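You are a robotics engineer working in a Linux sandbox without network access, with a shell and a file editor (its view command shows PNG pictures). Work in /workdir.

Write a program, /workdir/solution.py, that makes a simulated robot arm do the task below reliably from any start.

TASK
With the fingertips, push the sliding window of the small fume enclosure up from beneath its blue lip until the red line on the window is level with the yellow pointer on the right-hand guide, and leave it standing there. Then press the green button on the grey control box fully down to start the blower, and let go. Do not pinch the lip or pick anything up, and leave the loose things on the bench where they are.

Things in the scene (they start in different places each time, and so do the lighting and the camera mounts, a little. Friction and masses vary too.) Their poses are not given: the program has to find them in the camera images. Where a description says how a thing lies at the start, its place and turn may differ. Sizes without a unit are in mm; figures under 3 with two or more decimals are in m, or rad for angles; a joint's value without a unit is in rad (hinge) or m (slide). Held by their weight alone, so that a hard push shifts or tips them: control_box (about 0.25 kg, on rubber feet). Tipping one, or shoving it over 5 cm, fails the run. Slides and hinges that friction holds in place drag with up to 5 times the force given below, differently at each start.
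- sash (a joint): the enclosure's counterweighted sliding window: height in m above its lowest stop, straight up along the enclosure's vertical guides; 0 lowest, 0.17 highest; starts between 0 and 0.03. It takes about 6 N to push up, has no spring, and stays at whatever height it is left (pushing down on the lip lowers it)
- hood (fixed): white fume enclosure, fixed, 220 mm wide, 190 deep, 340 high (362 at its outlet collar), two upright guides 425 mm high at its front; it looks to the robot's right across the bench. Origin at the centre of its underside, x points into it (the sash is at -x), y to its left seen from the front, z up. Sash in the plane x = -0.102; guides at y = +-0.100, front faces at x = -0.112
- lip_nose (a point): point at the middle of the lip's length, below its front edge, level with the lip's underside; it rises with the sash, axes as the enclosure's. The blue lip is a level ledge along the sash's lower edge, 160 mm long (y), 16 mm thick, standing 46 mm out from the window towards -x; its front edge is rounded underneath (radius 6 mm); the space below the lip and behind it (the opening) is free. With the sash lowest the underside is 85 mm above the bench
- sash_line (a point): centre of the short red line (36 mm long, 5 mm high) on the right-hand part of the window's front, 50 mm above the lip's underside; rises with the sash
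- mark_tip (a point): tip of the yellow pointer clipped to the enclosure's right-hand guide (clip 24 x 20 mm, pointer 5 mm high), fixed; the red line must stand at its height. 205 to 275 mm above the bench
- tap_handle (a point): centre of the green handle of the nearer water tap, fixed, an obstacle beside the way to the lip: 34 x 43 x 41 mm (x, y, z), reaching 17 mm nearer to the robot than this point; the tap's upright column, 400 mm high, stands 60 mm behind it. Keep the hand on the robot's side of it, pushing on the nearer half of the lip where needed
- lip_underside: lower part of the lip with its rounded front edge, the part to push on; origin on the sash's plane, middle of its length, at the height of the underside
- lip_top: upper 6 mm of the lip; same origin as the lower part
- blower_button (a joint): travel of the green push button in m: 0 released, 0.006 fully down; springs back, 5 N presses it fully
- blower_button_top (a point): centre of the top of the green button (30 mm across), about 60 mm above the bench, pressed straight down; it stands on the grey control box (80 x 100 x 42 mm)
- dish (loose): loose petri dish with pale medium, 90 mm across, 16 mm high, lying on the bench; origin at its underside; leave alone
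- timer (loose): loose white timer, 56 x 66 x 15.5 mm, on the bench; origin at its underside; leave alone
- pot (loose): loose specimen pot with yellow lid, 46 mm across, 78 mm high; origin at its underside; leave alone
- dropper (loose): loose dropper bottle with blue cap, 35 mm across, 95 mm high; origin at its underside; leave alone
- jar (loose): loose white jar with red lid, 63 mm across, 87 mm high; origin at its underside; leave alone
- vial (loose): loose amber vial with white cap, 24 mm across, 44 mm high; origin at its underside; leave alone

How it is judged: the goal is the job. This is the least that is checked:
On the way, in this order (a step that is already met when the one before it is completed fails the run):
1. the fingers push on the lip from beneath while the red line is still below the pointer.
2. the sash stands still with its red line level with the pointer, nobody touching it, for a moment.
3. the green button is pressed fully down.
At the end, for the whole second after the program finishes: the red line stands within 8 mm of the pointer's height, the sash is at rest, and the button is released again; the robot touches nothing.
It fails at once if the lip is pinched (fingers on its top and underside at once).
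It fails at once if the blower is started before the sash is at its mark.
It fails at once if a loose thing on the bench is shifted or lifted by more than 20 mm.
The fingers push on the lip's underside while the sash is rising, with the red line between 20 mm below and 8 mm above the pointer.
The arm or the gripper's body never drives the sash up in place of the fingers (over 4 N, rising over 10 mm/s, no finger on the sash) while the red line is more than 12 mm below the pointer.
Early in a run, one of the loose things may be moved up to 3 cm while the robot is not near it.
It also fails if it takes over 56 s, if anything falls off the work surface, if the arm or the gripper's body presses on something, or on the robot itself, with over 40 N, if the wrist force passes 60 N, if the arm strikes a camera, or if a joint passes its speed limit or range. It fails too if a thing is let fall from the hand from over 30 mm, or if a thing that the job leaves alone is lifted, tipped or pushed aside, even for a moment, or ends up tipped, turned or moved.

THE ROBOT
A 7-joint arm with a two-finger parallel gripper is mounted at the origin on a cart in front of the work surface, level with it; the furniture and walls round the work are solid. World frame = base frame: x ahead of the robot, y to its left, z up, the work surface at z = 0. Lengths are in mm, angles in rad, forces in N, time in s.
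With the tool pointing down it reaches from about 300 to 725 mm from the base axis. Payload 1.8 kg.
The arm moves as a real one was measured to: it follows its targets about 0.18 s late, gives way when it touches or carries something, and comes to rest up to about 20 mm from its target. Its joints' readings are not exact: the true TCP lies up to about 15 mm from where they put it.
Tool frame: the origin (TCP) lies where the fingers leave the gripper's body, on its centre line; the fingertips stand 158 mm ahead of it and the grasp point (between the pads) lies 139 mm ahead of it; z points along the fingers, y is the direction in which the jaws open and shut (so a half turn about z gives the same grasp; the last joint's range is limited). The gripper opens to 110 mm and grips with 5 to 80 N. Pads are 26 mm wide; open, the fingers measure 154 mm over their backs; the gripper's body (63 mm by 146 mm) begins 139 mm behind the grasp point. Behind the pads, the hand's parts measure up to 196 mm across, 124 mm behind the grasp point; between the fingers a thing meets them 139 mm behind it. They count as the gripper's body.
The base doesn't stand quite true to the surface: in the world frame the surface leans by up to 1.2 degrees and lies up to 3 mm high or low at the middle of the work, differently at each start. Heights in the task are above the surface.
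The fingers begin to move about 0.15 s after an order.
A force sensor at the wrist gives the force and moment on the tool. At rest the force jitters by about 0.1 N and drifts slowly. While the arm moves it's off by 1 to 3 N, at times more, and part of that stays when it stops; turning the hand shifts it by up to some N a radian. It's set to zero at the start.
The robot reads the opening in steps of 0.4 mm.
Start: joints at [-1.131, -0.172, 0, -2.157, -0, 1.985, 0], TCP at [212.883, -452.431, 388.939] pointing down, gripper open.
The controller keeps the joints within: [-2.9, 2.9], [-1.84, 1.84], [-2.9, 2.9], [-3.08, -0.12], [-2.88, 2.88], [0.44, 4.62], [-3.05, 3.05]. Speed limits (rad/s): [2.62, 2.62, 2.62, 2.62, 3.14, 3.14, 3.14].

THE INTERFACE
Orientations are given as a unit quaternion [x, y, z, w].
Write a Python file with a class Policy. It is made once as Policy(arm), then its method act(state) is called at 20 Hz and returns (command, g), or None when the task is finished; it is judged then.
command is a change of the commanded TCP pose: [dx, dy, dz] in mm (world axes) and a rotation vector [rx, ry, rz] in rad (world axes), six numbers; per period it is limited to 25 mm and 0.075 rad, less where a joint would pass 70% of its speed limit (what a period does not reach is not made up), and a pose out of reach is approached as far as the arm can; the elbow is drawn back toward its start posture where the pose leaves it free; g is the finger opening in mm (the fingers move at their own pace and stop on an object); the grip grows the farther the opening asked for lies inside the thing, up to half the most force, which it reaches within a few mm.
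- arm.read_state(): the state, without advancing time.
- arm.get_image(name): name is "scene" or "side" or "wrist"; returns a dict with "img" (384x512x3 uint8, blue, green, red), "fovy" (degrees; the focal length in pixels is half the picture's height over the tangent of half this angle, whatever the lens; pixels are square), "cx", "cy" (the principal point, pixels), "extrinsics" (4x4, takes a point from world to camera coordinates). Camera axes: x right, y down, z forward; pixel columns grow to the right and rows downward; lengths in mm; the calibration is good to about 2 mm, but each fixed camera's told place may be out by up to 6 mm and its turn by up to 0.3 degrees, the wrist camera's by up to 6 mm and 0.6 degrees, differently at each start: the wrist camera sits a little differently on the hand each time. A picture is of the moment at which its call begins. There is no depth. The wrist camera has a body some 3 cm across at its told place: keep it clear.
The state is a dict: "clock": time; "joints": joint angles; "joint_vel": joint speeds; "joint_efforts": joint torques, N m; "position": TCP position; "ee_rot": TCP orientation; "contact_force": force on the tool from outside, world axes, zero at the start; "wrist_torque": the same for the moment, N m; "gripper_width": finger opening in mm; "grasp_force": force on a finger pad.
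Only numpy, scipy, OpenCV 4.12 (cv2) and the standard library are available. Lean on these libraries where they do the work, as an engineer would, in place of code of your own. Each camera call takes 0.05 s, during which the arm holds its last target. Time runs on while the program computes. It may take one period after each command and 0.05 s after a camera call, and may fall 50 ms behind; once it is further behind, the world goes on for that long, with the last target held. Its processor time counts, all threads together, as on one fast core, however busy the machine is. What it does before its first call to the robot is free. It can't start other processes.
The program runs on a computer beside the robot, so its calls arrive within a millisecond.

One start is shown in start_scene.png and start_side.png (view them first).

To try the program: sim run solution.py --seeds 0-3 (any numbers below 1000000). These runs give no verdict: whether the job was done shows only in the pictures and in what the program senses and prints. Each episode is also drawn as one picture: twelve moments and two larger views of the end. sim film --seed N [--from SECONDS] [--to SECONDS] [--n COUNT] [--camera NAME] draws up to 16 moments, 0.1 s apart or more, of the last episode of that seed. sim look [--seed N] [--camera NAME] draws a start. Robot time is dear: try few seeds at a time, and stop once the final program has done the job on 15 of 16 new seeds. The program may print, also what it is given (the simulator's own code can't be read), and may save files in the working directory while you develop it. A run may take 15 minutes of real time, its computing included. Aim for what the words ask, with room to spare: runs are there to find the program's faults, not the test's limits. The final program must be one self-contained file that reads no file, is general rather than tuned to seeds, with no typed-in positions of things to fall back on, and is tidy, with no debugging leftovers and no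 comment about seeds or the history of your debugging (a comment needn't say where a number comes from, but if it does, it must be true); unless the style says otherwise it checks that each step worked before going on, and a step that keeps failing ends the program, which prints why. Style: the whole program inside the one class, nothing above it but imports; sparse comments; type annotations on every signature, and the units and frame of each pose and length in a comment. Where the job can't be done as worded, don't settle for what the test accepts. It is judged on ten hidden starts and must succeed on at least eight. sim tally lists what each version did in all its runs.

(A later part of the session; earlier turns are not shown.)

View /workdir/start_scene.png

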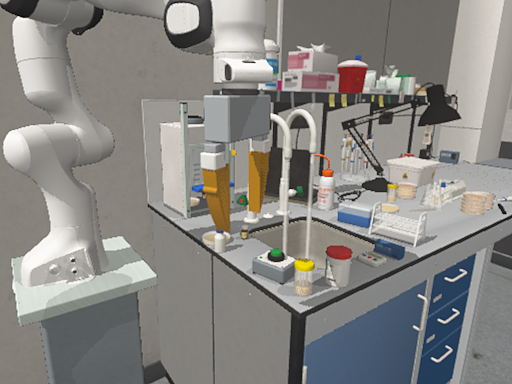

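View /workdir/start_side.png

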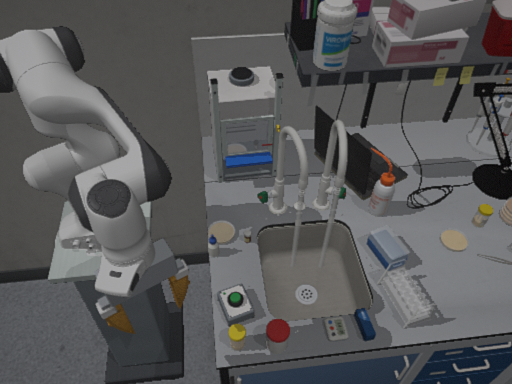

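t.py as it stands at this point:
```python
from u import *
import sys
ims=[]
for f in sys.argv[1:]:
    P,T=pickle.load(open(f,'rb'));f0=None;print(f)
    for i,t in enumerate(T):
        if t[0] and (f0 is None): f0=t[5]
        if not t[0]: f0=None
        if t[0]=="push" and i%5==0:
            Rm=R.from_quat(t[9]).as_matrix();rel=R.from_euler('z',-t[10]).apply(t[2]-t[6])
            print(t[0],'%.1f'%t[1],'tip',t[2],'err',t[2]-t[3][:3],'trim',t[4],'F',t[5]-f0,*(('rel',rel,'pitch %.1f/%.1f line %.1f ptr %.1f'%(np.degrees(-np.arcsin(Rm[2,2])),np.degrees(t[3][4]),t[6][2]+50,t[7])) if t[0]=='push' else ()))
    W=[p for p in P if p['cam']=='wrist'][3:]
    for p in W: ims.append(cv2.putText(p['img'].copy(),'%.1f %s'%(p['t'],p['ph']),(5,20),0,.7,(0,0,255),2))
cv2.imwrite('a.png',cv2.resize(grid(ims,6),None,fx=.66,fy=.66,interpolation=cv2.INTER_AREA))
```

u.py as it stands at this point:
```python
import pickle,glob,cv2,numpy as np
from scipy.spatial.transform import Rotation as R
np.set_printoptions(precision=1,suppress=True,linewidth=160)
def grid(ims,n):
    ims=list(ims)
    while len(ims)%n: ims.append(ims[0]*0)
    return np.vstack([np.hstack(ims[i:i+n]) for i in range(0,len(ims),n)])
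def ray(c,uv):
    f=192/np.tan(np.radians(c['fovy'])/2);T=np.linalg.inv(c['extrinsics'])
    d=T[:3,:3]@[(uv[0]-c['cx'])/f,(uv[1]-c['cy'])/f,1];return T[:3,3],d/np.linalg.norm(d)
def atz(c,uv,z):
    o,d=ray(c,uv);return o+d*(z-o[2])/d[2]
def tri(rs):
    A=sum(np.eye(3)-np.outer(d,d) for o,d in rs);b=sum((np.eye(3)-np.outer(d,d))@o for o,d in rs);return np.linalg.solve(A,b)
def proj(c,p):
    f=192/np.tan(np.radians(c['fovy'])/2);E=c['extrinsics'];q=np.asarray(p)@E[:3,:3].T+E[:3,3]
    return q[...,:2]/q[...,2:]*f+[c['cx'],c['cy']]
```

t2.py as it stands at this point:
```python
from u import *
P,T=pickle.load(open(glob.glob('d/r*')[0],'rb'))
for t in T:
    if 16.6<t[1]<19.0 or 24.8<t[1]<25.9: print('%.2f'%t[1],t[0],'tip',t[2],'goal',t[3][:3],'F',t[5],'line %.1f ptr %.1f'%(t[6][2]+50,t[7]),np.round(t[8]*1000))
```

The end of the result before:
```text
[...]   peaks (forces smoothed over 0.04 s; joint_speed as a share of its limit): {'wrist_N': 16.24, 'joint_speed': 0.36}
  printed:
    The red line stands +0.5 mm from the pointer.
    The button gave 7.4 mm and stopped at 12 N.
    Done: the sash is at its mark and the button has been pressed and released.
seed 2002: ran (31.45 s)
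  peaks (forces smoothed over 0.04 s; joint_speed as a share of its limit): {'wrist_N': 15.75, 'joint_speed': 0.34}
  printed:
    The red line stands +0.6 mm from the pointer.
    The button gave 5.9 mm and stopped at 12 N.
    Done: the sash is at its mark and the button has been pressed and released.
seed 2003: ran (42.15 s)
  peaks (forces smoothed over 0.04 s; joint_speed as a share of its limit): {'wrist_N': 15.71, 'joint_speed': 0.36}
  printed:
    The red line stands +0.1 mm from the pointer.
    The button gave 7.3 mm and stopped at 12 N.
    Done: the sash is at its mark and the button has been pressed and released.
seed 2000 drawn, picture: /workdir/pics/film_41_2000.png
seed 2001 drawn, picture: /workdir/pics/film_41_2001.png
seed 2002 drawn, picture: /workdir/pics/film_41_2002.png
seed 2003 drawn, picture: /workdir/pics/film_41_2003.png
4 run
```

```bash
cd /workdir; rm -f d/r*; cat solution.py dbg_tail.py > dbg.py; sim run dbg.py --seeds 2003; python3 t.py d/r* | cut -c1-190 | head -22; sed -i 's/if 16.6<t\[1\]<19.0 or 24.8<t\[1\]<25.9/if t[0]=="push" and t[1]<21 and t[7]-t[6][2]<54/' t2.py; python3 t2.py
```

View /workdir/a.png

```text
seed 2003: ran (42.35 s)
  peaks (forces smoothed over 0.04 s; joint_speed as a share of its limit): {'wrist_N': 15.71, 'joint_speed': 0.36}
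  printed:
    plan handle [533.1   6.1 100. ] push_y 58.0 head 66 room 29 nose [523.2 116.3 100. ]
    plan handle [531.1  17.2  86. ] push_y 58.0 head 63 room 31 nose [523.5 134.5  74.8]
    8.3 inspect [526.8 129.9  81.9] yaw 96.3 ptr 204.1 gap 72.2
    19.1 inspect [525.9 132.1 151.5] yaw 95.9 ptr 210.2 gap 8.8
    28.5 inspect [526.  132.7 160.2] yaw 95.9 ptr 210.1 gap -0.1
    The red line stands +0.1 mm from the pointer.
    The button gave 7.3 mm and stopped at 12 N.
    press True [ 438.  -299.7   60. ] [ 440.2 -301.5   58.9] [-1.3  3.2 11.8]
    Done: the sash is at its mark and the button has been pressed and released.
    d/r526_132.pkl q7min -2.67 q4min -2.74 cal [-3.6  1.1 -0. ]
seed 2003 drawn, picture: /workdir/pics/film_42_2003.png
1 run
d/r526_132.pkl
push 11.8 tip [477.9 144.   39.9] err [  4.6  -4.8 -10.3] trim [ 4.6 -3.1  0.4] F [ 0.  -0.  -0.1] rel [ 19.3  47.1 -42. ] pitch 34.6/35.0 line 131.9 ptr 204.1
push 12.3 tip [479.5 145.9  47.5] err [  8.4  -7.7 -22.8] trim [ 4.6 -3.1  0.4] F [ 0.4 -0.5 -4.8] rel [ 21.1  45.3 -35.6] pitch 34.9/35.0 line 133.1 ptr 204.1
push 12.8 tip [475.3 141.8  50.5] err [  2.5 -22.4 -39.8] trim [ 4.6 -3.1  0.4] F [  1.   -2.6 -12.1] rel [ 17.5  49.9 -32.9] pitch 36.8/35.0 line 133.3 ptr 204.1
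push 13.3 tip [475.1 141.1  58.1] err [  2.1 -30.1 -52.1] trim [ 4.6 -3.1  0.4] F [  0.1  -5.8 -13.9] rel [ 16.8  50.1 -33.5] pitch 38.3/34.4 line 141.6 ptr 204.1
push 13.8 tip [475.7 140.9  73.1] err [  2.2 -34.  -57.1] trim [ 4.6 -3.1  0.4] F [  0.4  -6.  -13.3] rel [ 16.6  49.6 -33.3] pitch 38.2/31.9 line 156.4 ptr 204.1
push 14.3 tip [476.2 142.1  88.6] err [  2.4 -35.6 -61.1] trim [ 4.6 -3.1  0.4] F [ -0.4  -7.3 -13.8] rel [ 17.7  49.  -32.8] pitch 36.5/29.4 line 171.4 ptr 204.1
push 14.8 tip [476.6 143.9 105.6] err [  2.2 -33.6 -56.6] trim [ 4.6 -3.1  0.4] F [ -1.2  -6.7 -13.3] rel [ 19.4  48.3 -31.9] pitch 33.9/26.7 line 187.4 ptr 204.1
push 15.3 tip [476.7 145.3 114.3] err [  1.7 -31.2 -54.1] trim [ 4.6 -3.1  0.4] F [ -1.3  -6.7 -14.1] rel [ 20.8  48.1 -31.2] pitch 31.8/25.3 line 195.5 ptr 204.1
push 15.8 tip [476.8 145.9 118.7] err [  1.5 -30.  -53. ] trim [ 4.6 -3.1  0.4] F [ -1.6  -6.2 -14.1] rel [ 21.4  48.  -30.8] pitch 30.9/24.6 line 199.5 ptr 204.1
push 16.3 tip [476.8 146.3 121.2] err [  1.4 -29.5 -53. ] trim [ 4.6 -3.1  0.4] F [ -1.7  -6.  -14.1] rel [ 21.8  47.9 -30.6] pitch 30.3/24.2 line 201.8 ptr 204.1
push 16.8 tip [476.8 146.5 123.1] err [  1.2 -27.6 -48.2] trim [ 4.6 -3.1  0.4] F [ -1.5  -5.9 -14.1] rel [ 22.   47.8 -29.8] pitch 30.1/24.1 line 203.0 ptr 204.1
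push 17.0 tip [476.6 146.4 123.8] err [  0.3 -19.2 -29. ] trim [ 4.6 -3.1  0.4] F [  1.2  -3.5 -13.8] rel [ 21.9  48.1 -29.1] pitch 29.8/24.1 line 203.0 ptr 204.1
push 17.2 tip [474.5 146.9 124.6] err [-2.7 -8.4 -5.9] trim [ 4.6 -3.1  0.4] F [ 1.6 -2.3 -5.1] rel [ 22.6  50.2 -28.4] pitch 28.4/24.0 line 203.0 ptr 204.1
push 17.5 tip [473.4 149.  123.2] err [-4.2 -0.2  6. ] trim [ 4.6 -3.1  0.4] F [ 0.3 -0.1 -0.1] rel [ 24.8  51.  -29.8] pitch 26.2/24.0 line 203.0 ptr 204.1
push 21.1 tip [477.  152.6 113.8] err [ 0.4  0.8 -3.7] trim [ 8.8  0.1 -4.3] F [-0.5 -0.2  0. ] rel [ 25.4  46.6 -39.1] pitch 24.0/24.1 line 202.9 ptr 210.2
push 21.6 tip [478.1 153.5 114.3] err [  2.9  -2.4 -13.2] trim [ 8.8  0.1 -4.3] F [-0.9 -0.1  0. ] rel [ 26.2  45.4 -38.6] pitch 23.9/24.0 line 202.9 ptr 210.2
push 22.1 tip [480.8 155.7 121.5] err [  7.3  -0.9 -16. ] trim [ 8.8  0.1 -4.3] F [-0.6  0.2 -0.2] rel [ 28.1  42.5 -31.4] pitch 23.7/24.1 line 202.8 ptr 211.5
push 22.6 tip [481.5 154.8 123.8] err [  9.7  -5.  -23.7] trim [ 8.8  0.1 -4.3] F [-0.3  0.5 -4.9] rel [ 27.1  41.9 -29.2] pitch 24.1/24.0 line 203.0 ptr 211.8
push 23.1 tip [481.3 154.  123.5] err [ 10.  -11.5 -34. ] trim [ 8.8  0.1 -4.3] F [ 1.  -1.1 -9. ] rel [ 26.4  42.1 -29.7] pitch 25.3/24.0 line 203.2 ptr 212.0
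push 23.6 tip [481.3 153.3 123. ] err [ 10.4 -17.4 -42.4] trim [ 8.8  0.1 -4.3] F [  1.9  -2.3 -13.1] rel [ 25.7  42.2 -30.3] pitch 26.5/24.0 line 203.4 ptr 212.3
push 24.1 tip [481.4 153.  124.3] err [ 10.6 -19.8 -45.8] trim [ 8.8  0.1 -4.3] F [  2.   -3.5 -13.6] rel [ 25.3  42.1 -30.7] pitch 27.1/23.7 line 205.0 ptr 212.4
16.00 push tip [476.8 146.1 119.9] goal [475.4 175.8 172.7] F [  1.2  -9.  -16. ] line 200.6 ptr 204.1 [ -184.   -86.   -14. -2718.  1535.  2175. -2520.]
16.10 push tip [476.8 146.2 120.4] goal [475.4 175.8 173.2] F [  1.4  -9.1 -16.1] line 201.1 ptr 204.1 [ -183.   -86.   -16. -2718.  1535.  2173. -2520.]
16.20 push tip [476.8 146.2 120.8] goal [475.4 175.8 173.7] F [  1.1  -9.2 -16.1] line 201.4 ptr 204.1 [ -182.   -86.   -18. -2718.  1535.  2171. -2520.]
16.30 push tip [476.8 146.3 121.2] goal [475.4 175.8 174.2] F [  1.2  -9.  -16.1] line 201.8 ptr 204.1 [ -181.   -86.   -20. -2718.  1535.  2170. -2520.]
16.40 push tip [476.8 146.3 121.6] goal [475.5 175.8 174.7] F [  1.3  -8.7 -16. ] line 202.2 ptr 204.1 [ -180.   -87.   -21. -2718.  1534.  2168. -2520.]
16.50 push tip [476.8 146.4 122.1] goal [475.5 175.8 175.2] F [  1.3  -8.7 -16. ] line 202.6 ptr 204.1 [ -179.   -87.   -23. -2719.  1534.  2167. -2520.]
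16.60 push tip [476.8 146.4 122.5] goal [475.5 175.6 174.8] F [  1.2  -8.6 -15.9] line 203.0 ptr 204.1 [ -178.   -88.   -25. -2719.  1534.  2166. -2520.]
16.70 push tip [476.9 146.5 122.9] goal [475.5 175.  173.4] F [  1.1  -8.8 -16. ] line 203.0 ptr 204.1 [ -178.   -88.   -26. -2719.  1534.  2165. -2520.]
16.75 push tip [476.8 146.5 123.1] goal [475.6 174.  171.3] F [  1.4  -8.9 -16.1] line 203.0 ptr 204.1 [ -177.   -89.   -27. -2719.  1534.  2164. -2520.]
16.80 push tip [476.8 146.5 123.2] goal [475.7 172.8 168.5] F [  1.3  -8.9 -16. ] line 203.0 ptr 204.1 [ -177.   -89.   -28. -2719.  1534.  2164. -2520.]
16.85 push tip [476.8 146.5 123.3] goal [475.8 171.2 165.2] F [  1.7  -8.3 -15.9] line 203.0 ptr 204.1 [ -176.   -89.   -29. -2719.  1534.  2164. -2520.]
16.90 push tip [476.7 146.4 123.4] goal [476.  169.5 161.4] F [  2.5  -8.  -16.1] line 203.0 ptr 204.1 [ -175.   -89.   -30. -2719.  1534.  2163. -2520.]
16.95 push tip [476.7 146.4 123.6] goal [476.1 167.6 157.2] F [  3.3  -7.4 -16.2] line 203.0 ptr 204.1 [ -174.   -89.   -32. -2720.  1534.  2162. -2521.]
17.00 push tip [476.6 146.4 123.8] goal [476.3 165.6 152.8] F [  4.1  -6.4 -15.8] line 203.0 ptr 204.1 [ -174.   -89.   -34. -2720.  1534.  2160. -2523.]
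17.05 push tip [476.4 146.4 123.9] goal [476.5 163.5 148.3] F [  5.8  -5.6 -15. ] line 203.0 ptr 204.1 [ -173.   -88.   -36. -2720.  1534.  2157. -2527.]
17.10 push tip [476.1 146.4 123.9] goal [476.6 161.3 143.6] F [  5.9  -5.6 -12.8] line 203.0 ptr 204.1 [ -173.   -85.   -39. -2720.  1534.  2153. -2532.]
17.15 push tip [475.6 146.5 124.1] goal [476.8 159.2 139.1] F [  5.5  -5.3 -11.3] line 203.0 ptr 204.1 [ -173.   -82.   -44. -2720.  1534.  2145. -2538.]
17.20 push tip [475.  146.6 124.3] goal [477.  157.2 134.7] F [ 5.1 -5.4 -9.2] line 203.0 ptr 204.1 [ -173.   -78.   -49. -2720.  1534.  2136. -2546.]
17.25 push tip [474.5 146.9 124.6] goal [477.1 155.3 130.5] F [ 4.5 -5.3 -7.1] line 203.0 ptr 204.1 [ -173.   -73.   -55. -2719.  1534.  2125. -2555.]
17.30 push tip [474.1 147.1 124.7] goal [477.2 153.6 126.7] F [ 4.  -4.3 -5.3] line 203.0 ptr 204.1 [ -173.   -66.   -62. -2718.  1534.  2114. -2564.]
17.35 push tip [473.9 147.5 124.7] goal [477.4 152.  123.4] F [ 3.3 -4.6 -4.1] line 203.0 ptr 204.1 [ -173.   -59.   -67. -2716.  1535.  2104. -2574.]
17.40 push tip [473.8 147.9 124.5] goal [477.5 150.8 120.6] F [ 2.7 -3.9 -2.5] line 203.0 ptr 204.1 [ -174.   -50.   -72. -2714.  1536.  2093. -2583.]
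17.45 push tip [473.6 148.5 124.1] goal [477.5 149.8 118.5] F [ 3.1 -2.9 -2.1] line 203.0 ptr 204.1 [ -175.   -41.   -76. -2711.  1536.  2082. -2592.]
17.50 push tip [473.4 149.  123.2] goal [477.6 149.2 117.1] F [ 3.2 -3.  -2.1] line 203.0 ptr 204.1 [ -177.   -32.   -77. -2708.  1538.  2074. -2601.]
17.55 push tip [473.4 149.  121.4] goal [477.6 149.  116.7] F [ 2.7 -3.3 -2.2] line 203.0 ptr 204.1 [ -179.   -22.   -78. -2705.  1539.  2068. -2610.]
```

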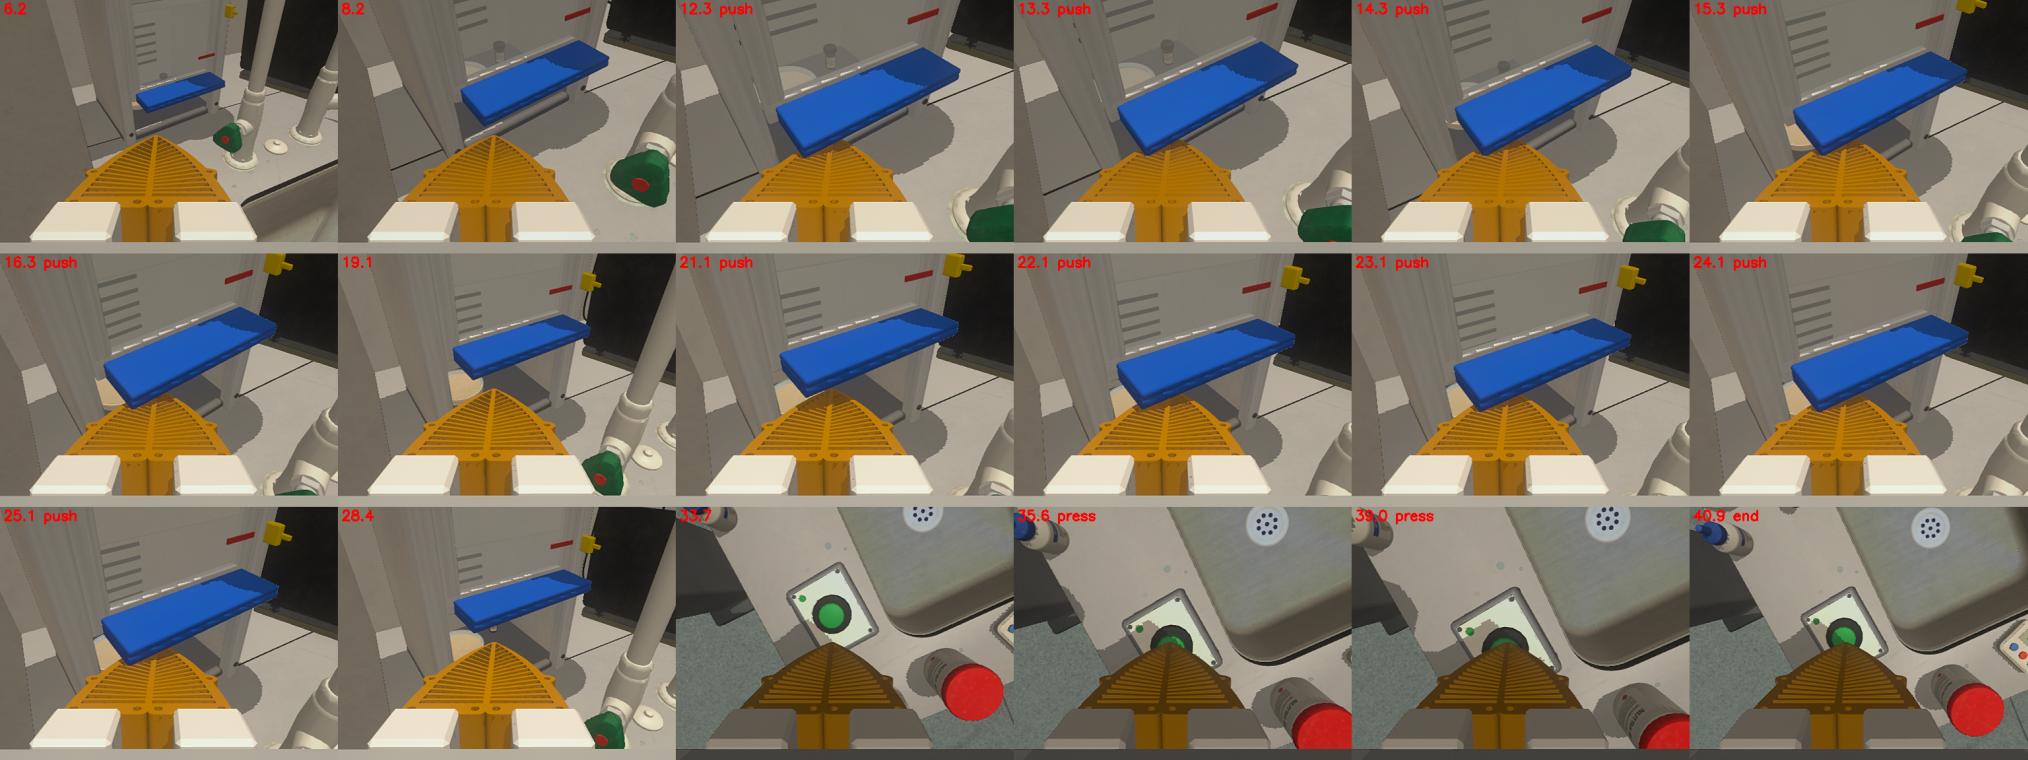

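```bash
cd /workdir; for r in 2004-2007 2008-2011 2012-2015; do sim run solution.py --seeds $r | grep -v 'drawn\|printed' | sed 's/peaks (.*): //'; done; sim tally | tail -15; python3 - <<'E'
from u import *
F=[cv2.imread(sorted(glob.glob(f'pics/film_*_{s}.png'))[0]) for s in range(2000,2016)]
cv2.imwrite('a.png',grid([f[735:1110,780:1030] for f in F],8))
cv2.imwrite('b.png',grid([cv2.resize(np.hstack([f[60:190,85:245],f[510:640,985:1145]]),None,fx=1.6,fy=1.6,interpolation=2) for f in F],4))
E
```

View /workdir/a.png

View /workdir/b.png

```text
seed 2004: ran (32.45 s)
  {'wrist_N': 13.57, 'joint_speed': 0.34}
    The red line stands +0.7 mm from the pointer.
    The button gave 6.4 mm and stopped at 12 N.
    Done: the sash is at its mark and the button has been pressed and released.
seed 2005: ran (33.55 s)
  {'wrist_N': 19.94, 'joint_speed': 0.36}
    The red line stands +0.4 mm from the pointer.
    The button gave 6.3 mm and stopped at 12 N.
    Done: the sash is at its mark and the button has been pressed and released.
seed 2006: ran (32.8 s)
  {'wrist_N': 16.04, 'joint_speed': 0.34}
    The red line stands +0.4 mm from the pointer.
    The button gave 6.3 mm and stopped at 12 N.
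    Done: the sash is at its mark and the button has been pressed and released.
seed 2007: ran (33.6 s)
  {'wrist_N': 18.5, 'joint_speed': 0.34}
    The red line stands +0.3 mm from the pointer.
    The button gave 7.1 mm and stopped at 12 N.
    Done: the sash is at its mark and the button has been pressed and released.
4 run
seed 2008: ran (33.2 s)
  {'wrist_N': 16.94, 'joint_speed': 0.35}
    The red line stands +0.5 mm from the pointer.
    The button gave 6.6 mm and stopped at 12 N.
    Done: the sash is at its mark and the button has been pressed and released.
seed 2009: ran (31.7 s)
  {'wrist_N': 16.58, 'joint_speed': 0.36}
    The red line stands +0.5 mm from the pointer.
    The button gave 7.2 mm and stopped at 12 N.
    Done: the sash is at its mark and the button has been pressed and released.
seed 2010: ran (32.0 s)
  {'wrist_N': 17.06, 'joint_speed': 0.36}
    The red line stands -0.0 mm from the pointer.
    The button gave 5.8 mm and stopped at 12 N.
    Done: the sash is at its mark and the button has been pressed and released.
seed 2011: ran (34.15 s)
  {'wrist_N': 14.13, 'joint_speed': 0.36}
    The red line stands +0.5 mm from the pointer.
    The button gave 7.6 mm and stopped at 12 N.
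    Done: the sash is at its mark and the button has been pressed and released.
4 run
seed 2012: ran (32.5 s)
  {'wrist_N': 15.0, 'joint_speed': 0.35}
    The red line stands +0.7 mm from the pointer.
    The button gave 7.3 mm and stopped at 12 N.
    Done: the sash is at its mark and the button has been pressed and released.
seed 2013: ran (41.65 s)
  {'wrist_N': 15.96, 'joint_speed': 0.32}
    The red line stands +0.4 mm from the pointer.
    The button gave 6.0 mm and stopped at 12 N.
    Done: the sash is at its mark and the button has been pressed and released.
seed 2014: ran (33.6 s)
  {'wrist_N': 18.72, 'joint_speed': 0.32}
    The red line stands +0.5 mm from the pointer.
    The button gave 6.3 mm and stopped at 12 N.
    Done: the sash is at its mark and the button has been pressed and released.
seed 2015: ran (30.55 s)
  {'wrist_N': 12.72, 'joint_speed': 0.37}
    The red line stands +0.2 mm from the pointer.
    The button gave 5.4 mm and stopped at 12 N.
    Done: the sash is at its mark and the button has been pressed and released.
4 run
version 1, probe.py: 6 runs, on seeds 0-5; peak wrist force 0 N, highest fall 0 mm, largest shift of a thing to be left alone 0 mm
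version 2, probe2.py: 3 runs, on seeds 0-2; peak wrist force 1 N, highest fall 0 mm, largest shift of a thing to be left alone 0 mm
version 3, dbg.py: 2 runs, on seeds 2,4; peak wrist force 17 N, highest fall 0 mm, largest shift of a thing to be left alone 0 mm
version 4, dbg.py: 4 runs, on seeds 0-1,3,5; peak wrist force 19 N, highest fall 0 mm, largest shift of a thing to be left alone 0 mm
version 5, stress.py: 1 runs, on seeds 1; peak wrist force 50 N, highest fall 0 mm, largest shift of a thing to be left alone 0 mm
version 6, dbg.py: 4 runs, on seeds 1,5-7; peak wrist force 17 N, highest fall 0 mm, largest shift of a thing to be left alone 0 mm
version 7, dbg.py: 4 runs, on seeds 152,156,158,163; peak wrist force 16 N, highest fall 0 mm, largest shift of a thing to be left alone 0 mm
version 8, dbg.py: 3 runs, on seeds 120,152,164; peak wrist force 17 N, highest fall 0 mm, largest shift of a thing to be left alone 0 mm
version 9, solution.py: 8 runs, on seeds 1000-1007; peak wrist force 19 N, highest fall 0 mm, largest shift of a thing to be left alone 0 mm
version 10, dbg.py: 1 runs, on seeds 1000; peak wrist force 19 N, highest fall 0 mm, largest shift of a thing to be left alone 0 mm
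version 11, solution.py as it stands: 17 runs, on seeds 1000,2000-2015; peak wrist force 20 N, highest fall 0 mm, largest shift of a thing to be left alone 0 mm
version 12, dbg.py: 1 runs, on seeds 2003; peak wrist force 16 N, highest fall 0 mm, largest shift of a thing to be left alone 0 mm
```

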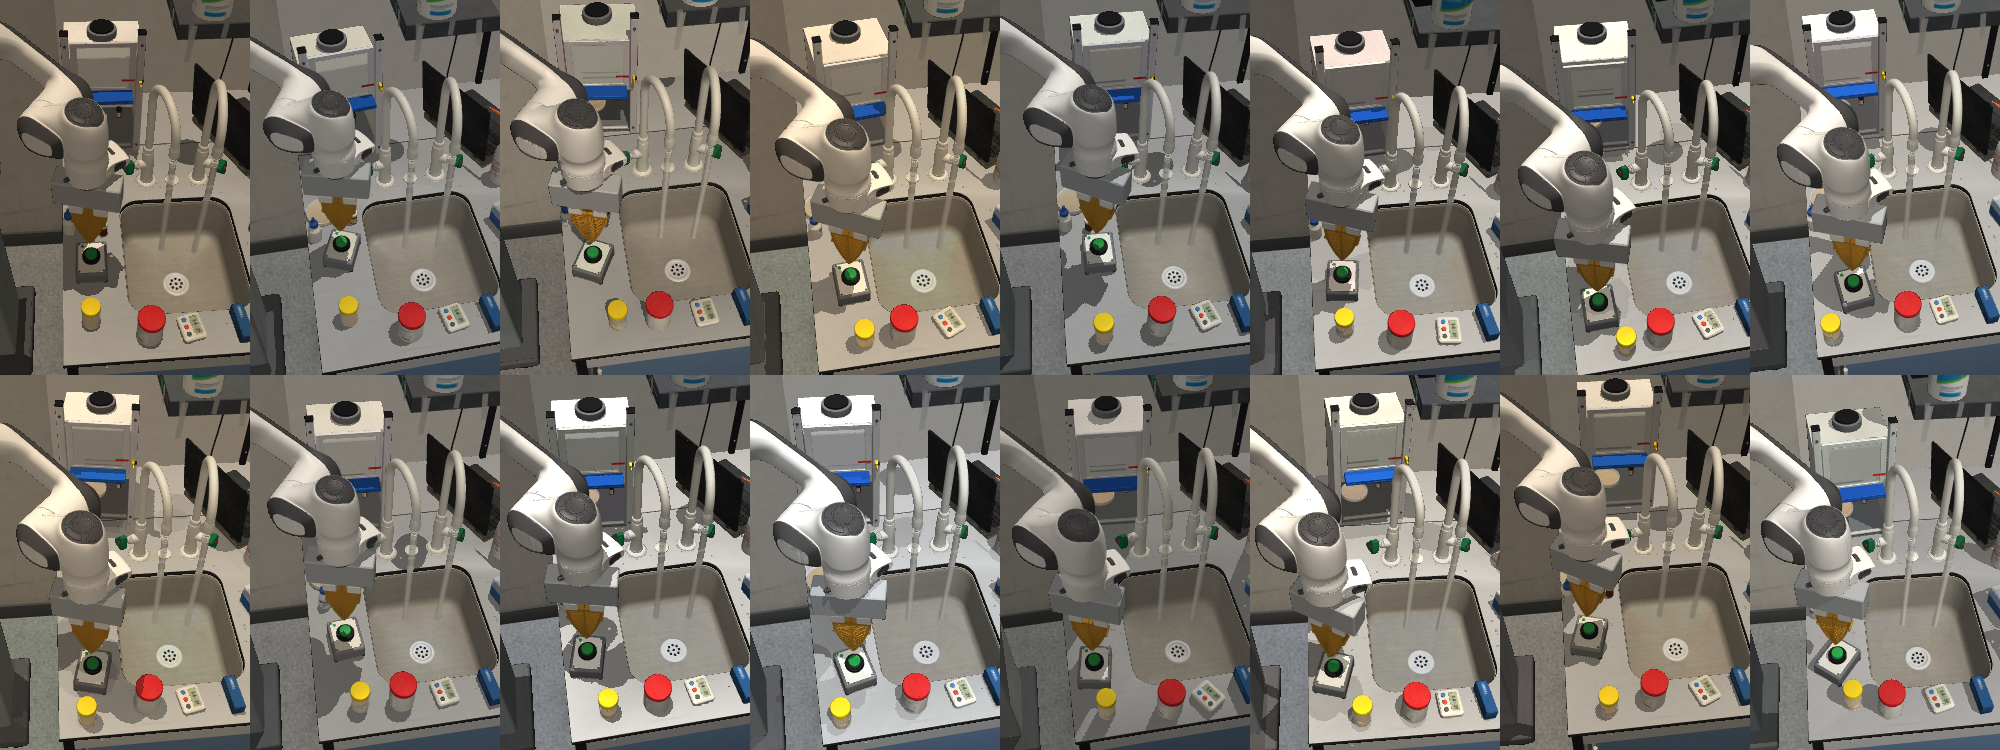

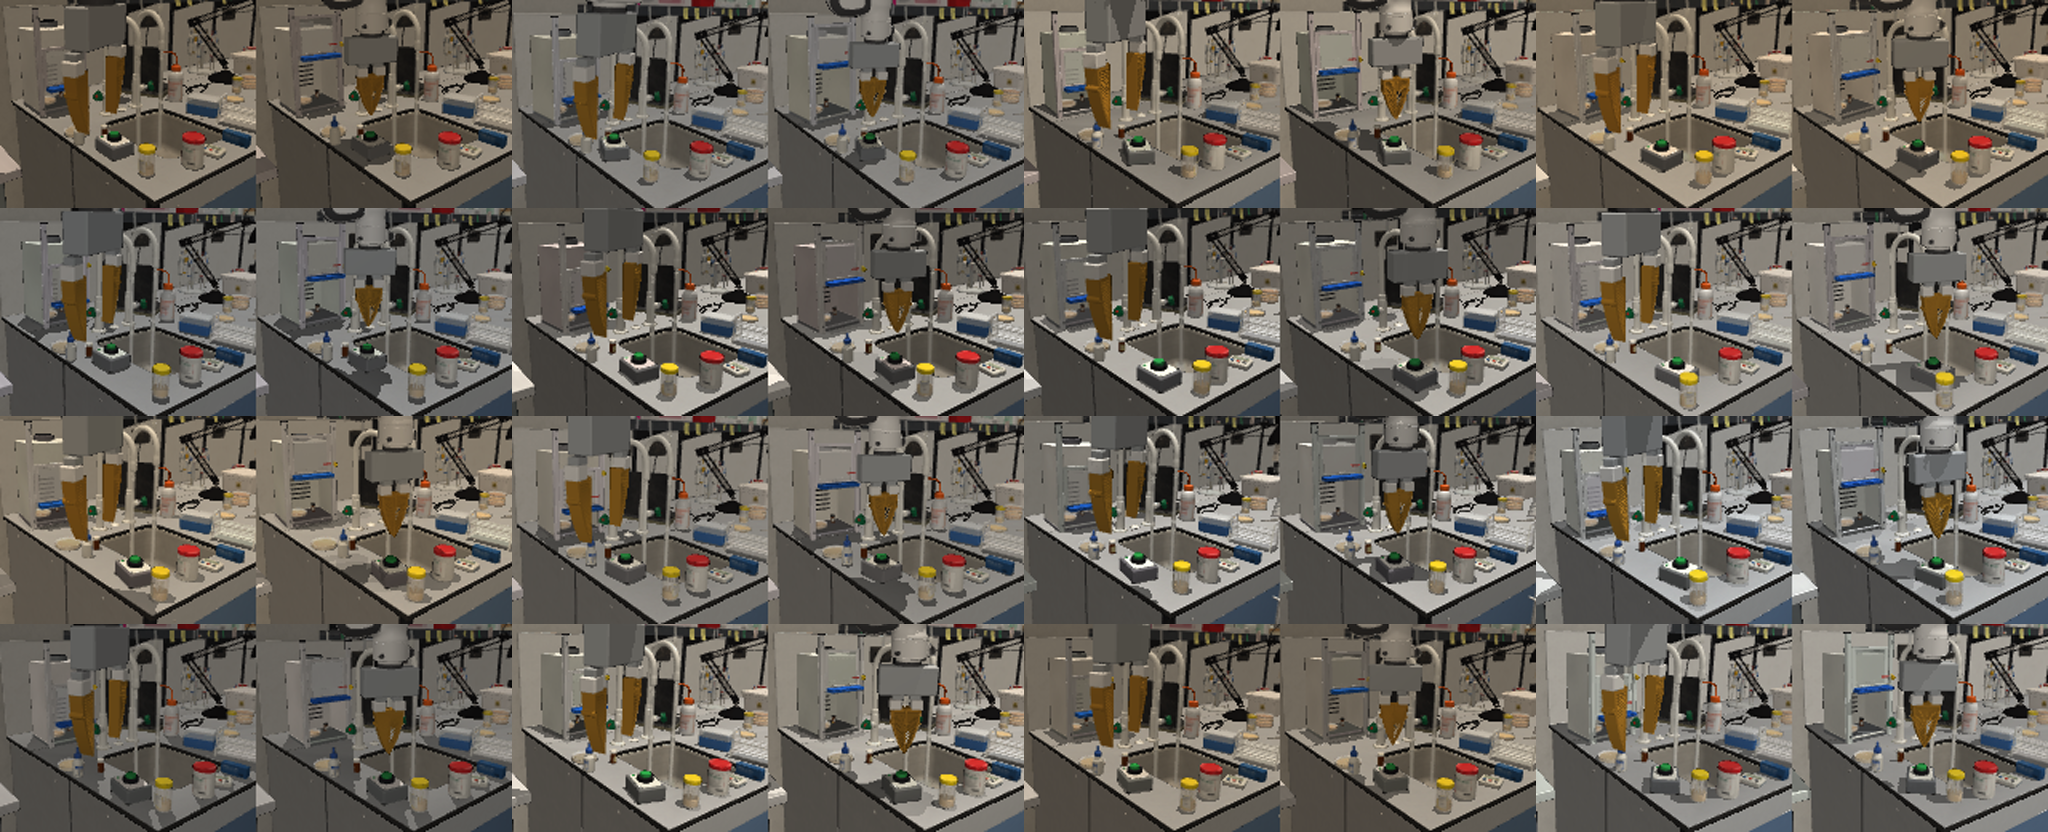

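```bash
cd /workdir; rm -rf d __pycache__ a.png b.png looks.txt probe.py probe2.py dbg.py dbg_tail.py stress.py c.py fit.py h.py k.py l.py m.py m2.py t.py t2.py u.py v.py w.py; ls; grep -niE 'seed|pickle|open\(' solution.py; sim tally | grep 'as it stands'
```

```text
pics
solution.py
start_scene.png
start_side.png
version 11, solution.py as it stands: 17 runs, on seeds 1000,2000-2015; peak wrist force 20 N, highest fall 0 mm, largest shift of a thing to be left alone 0 mm
```

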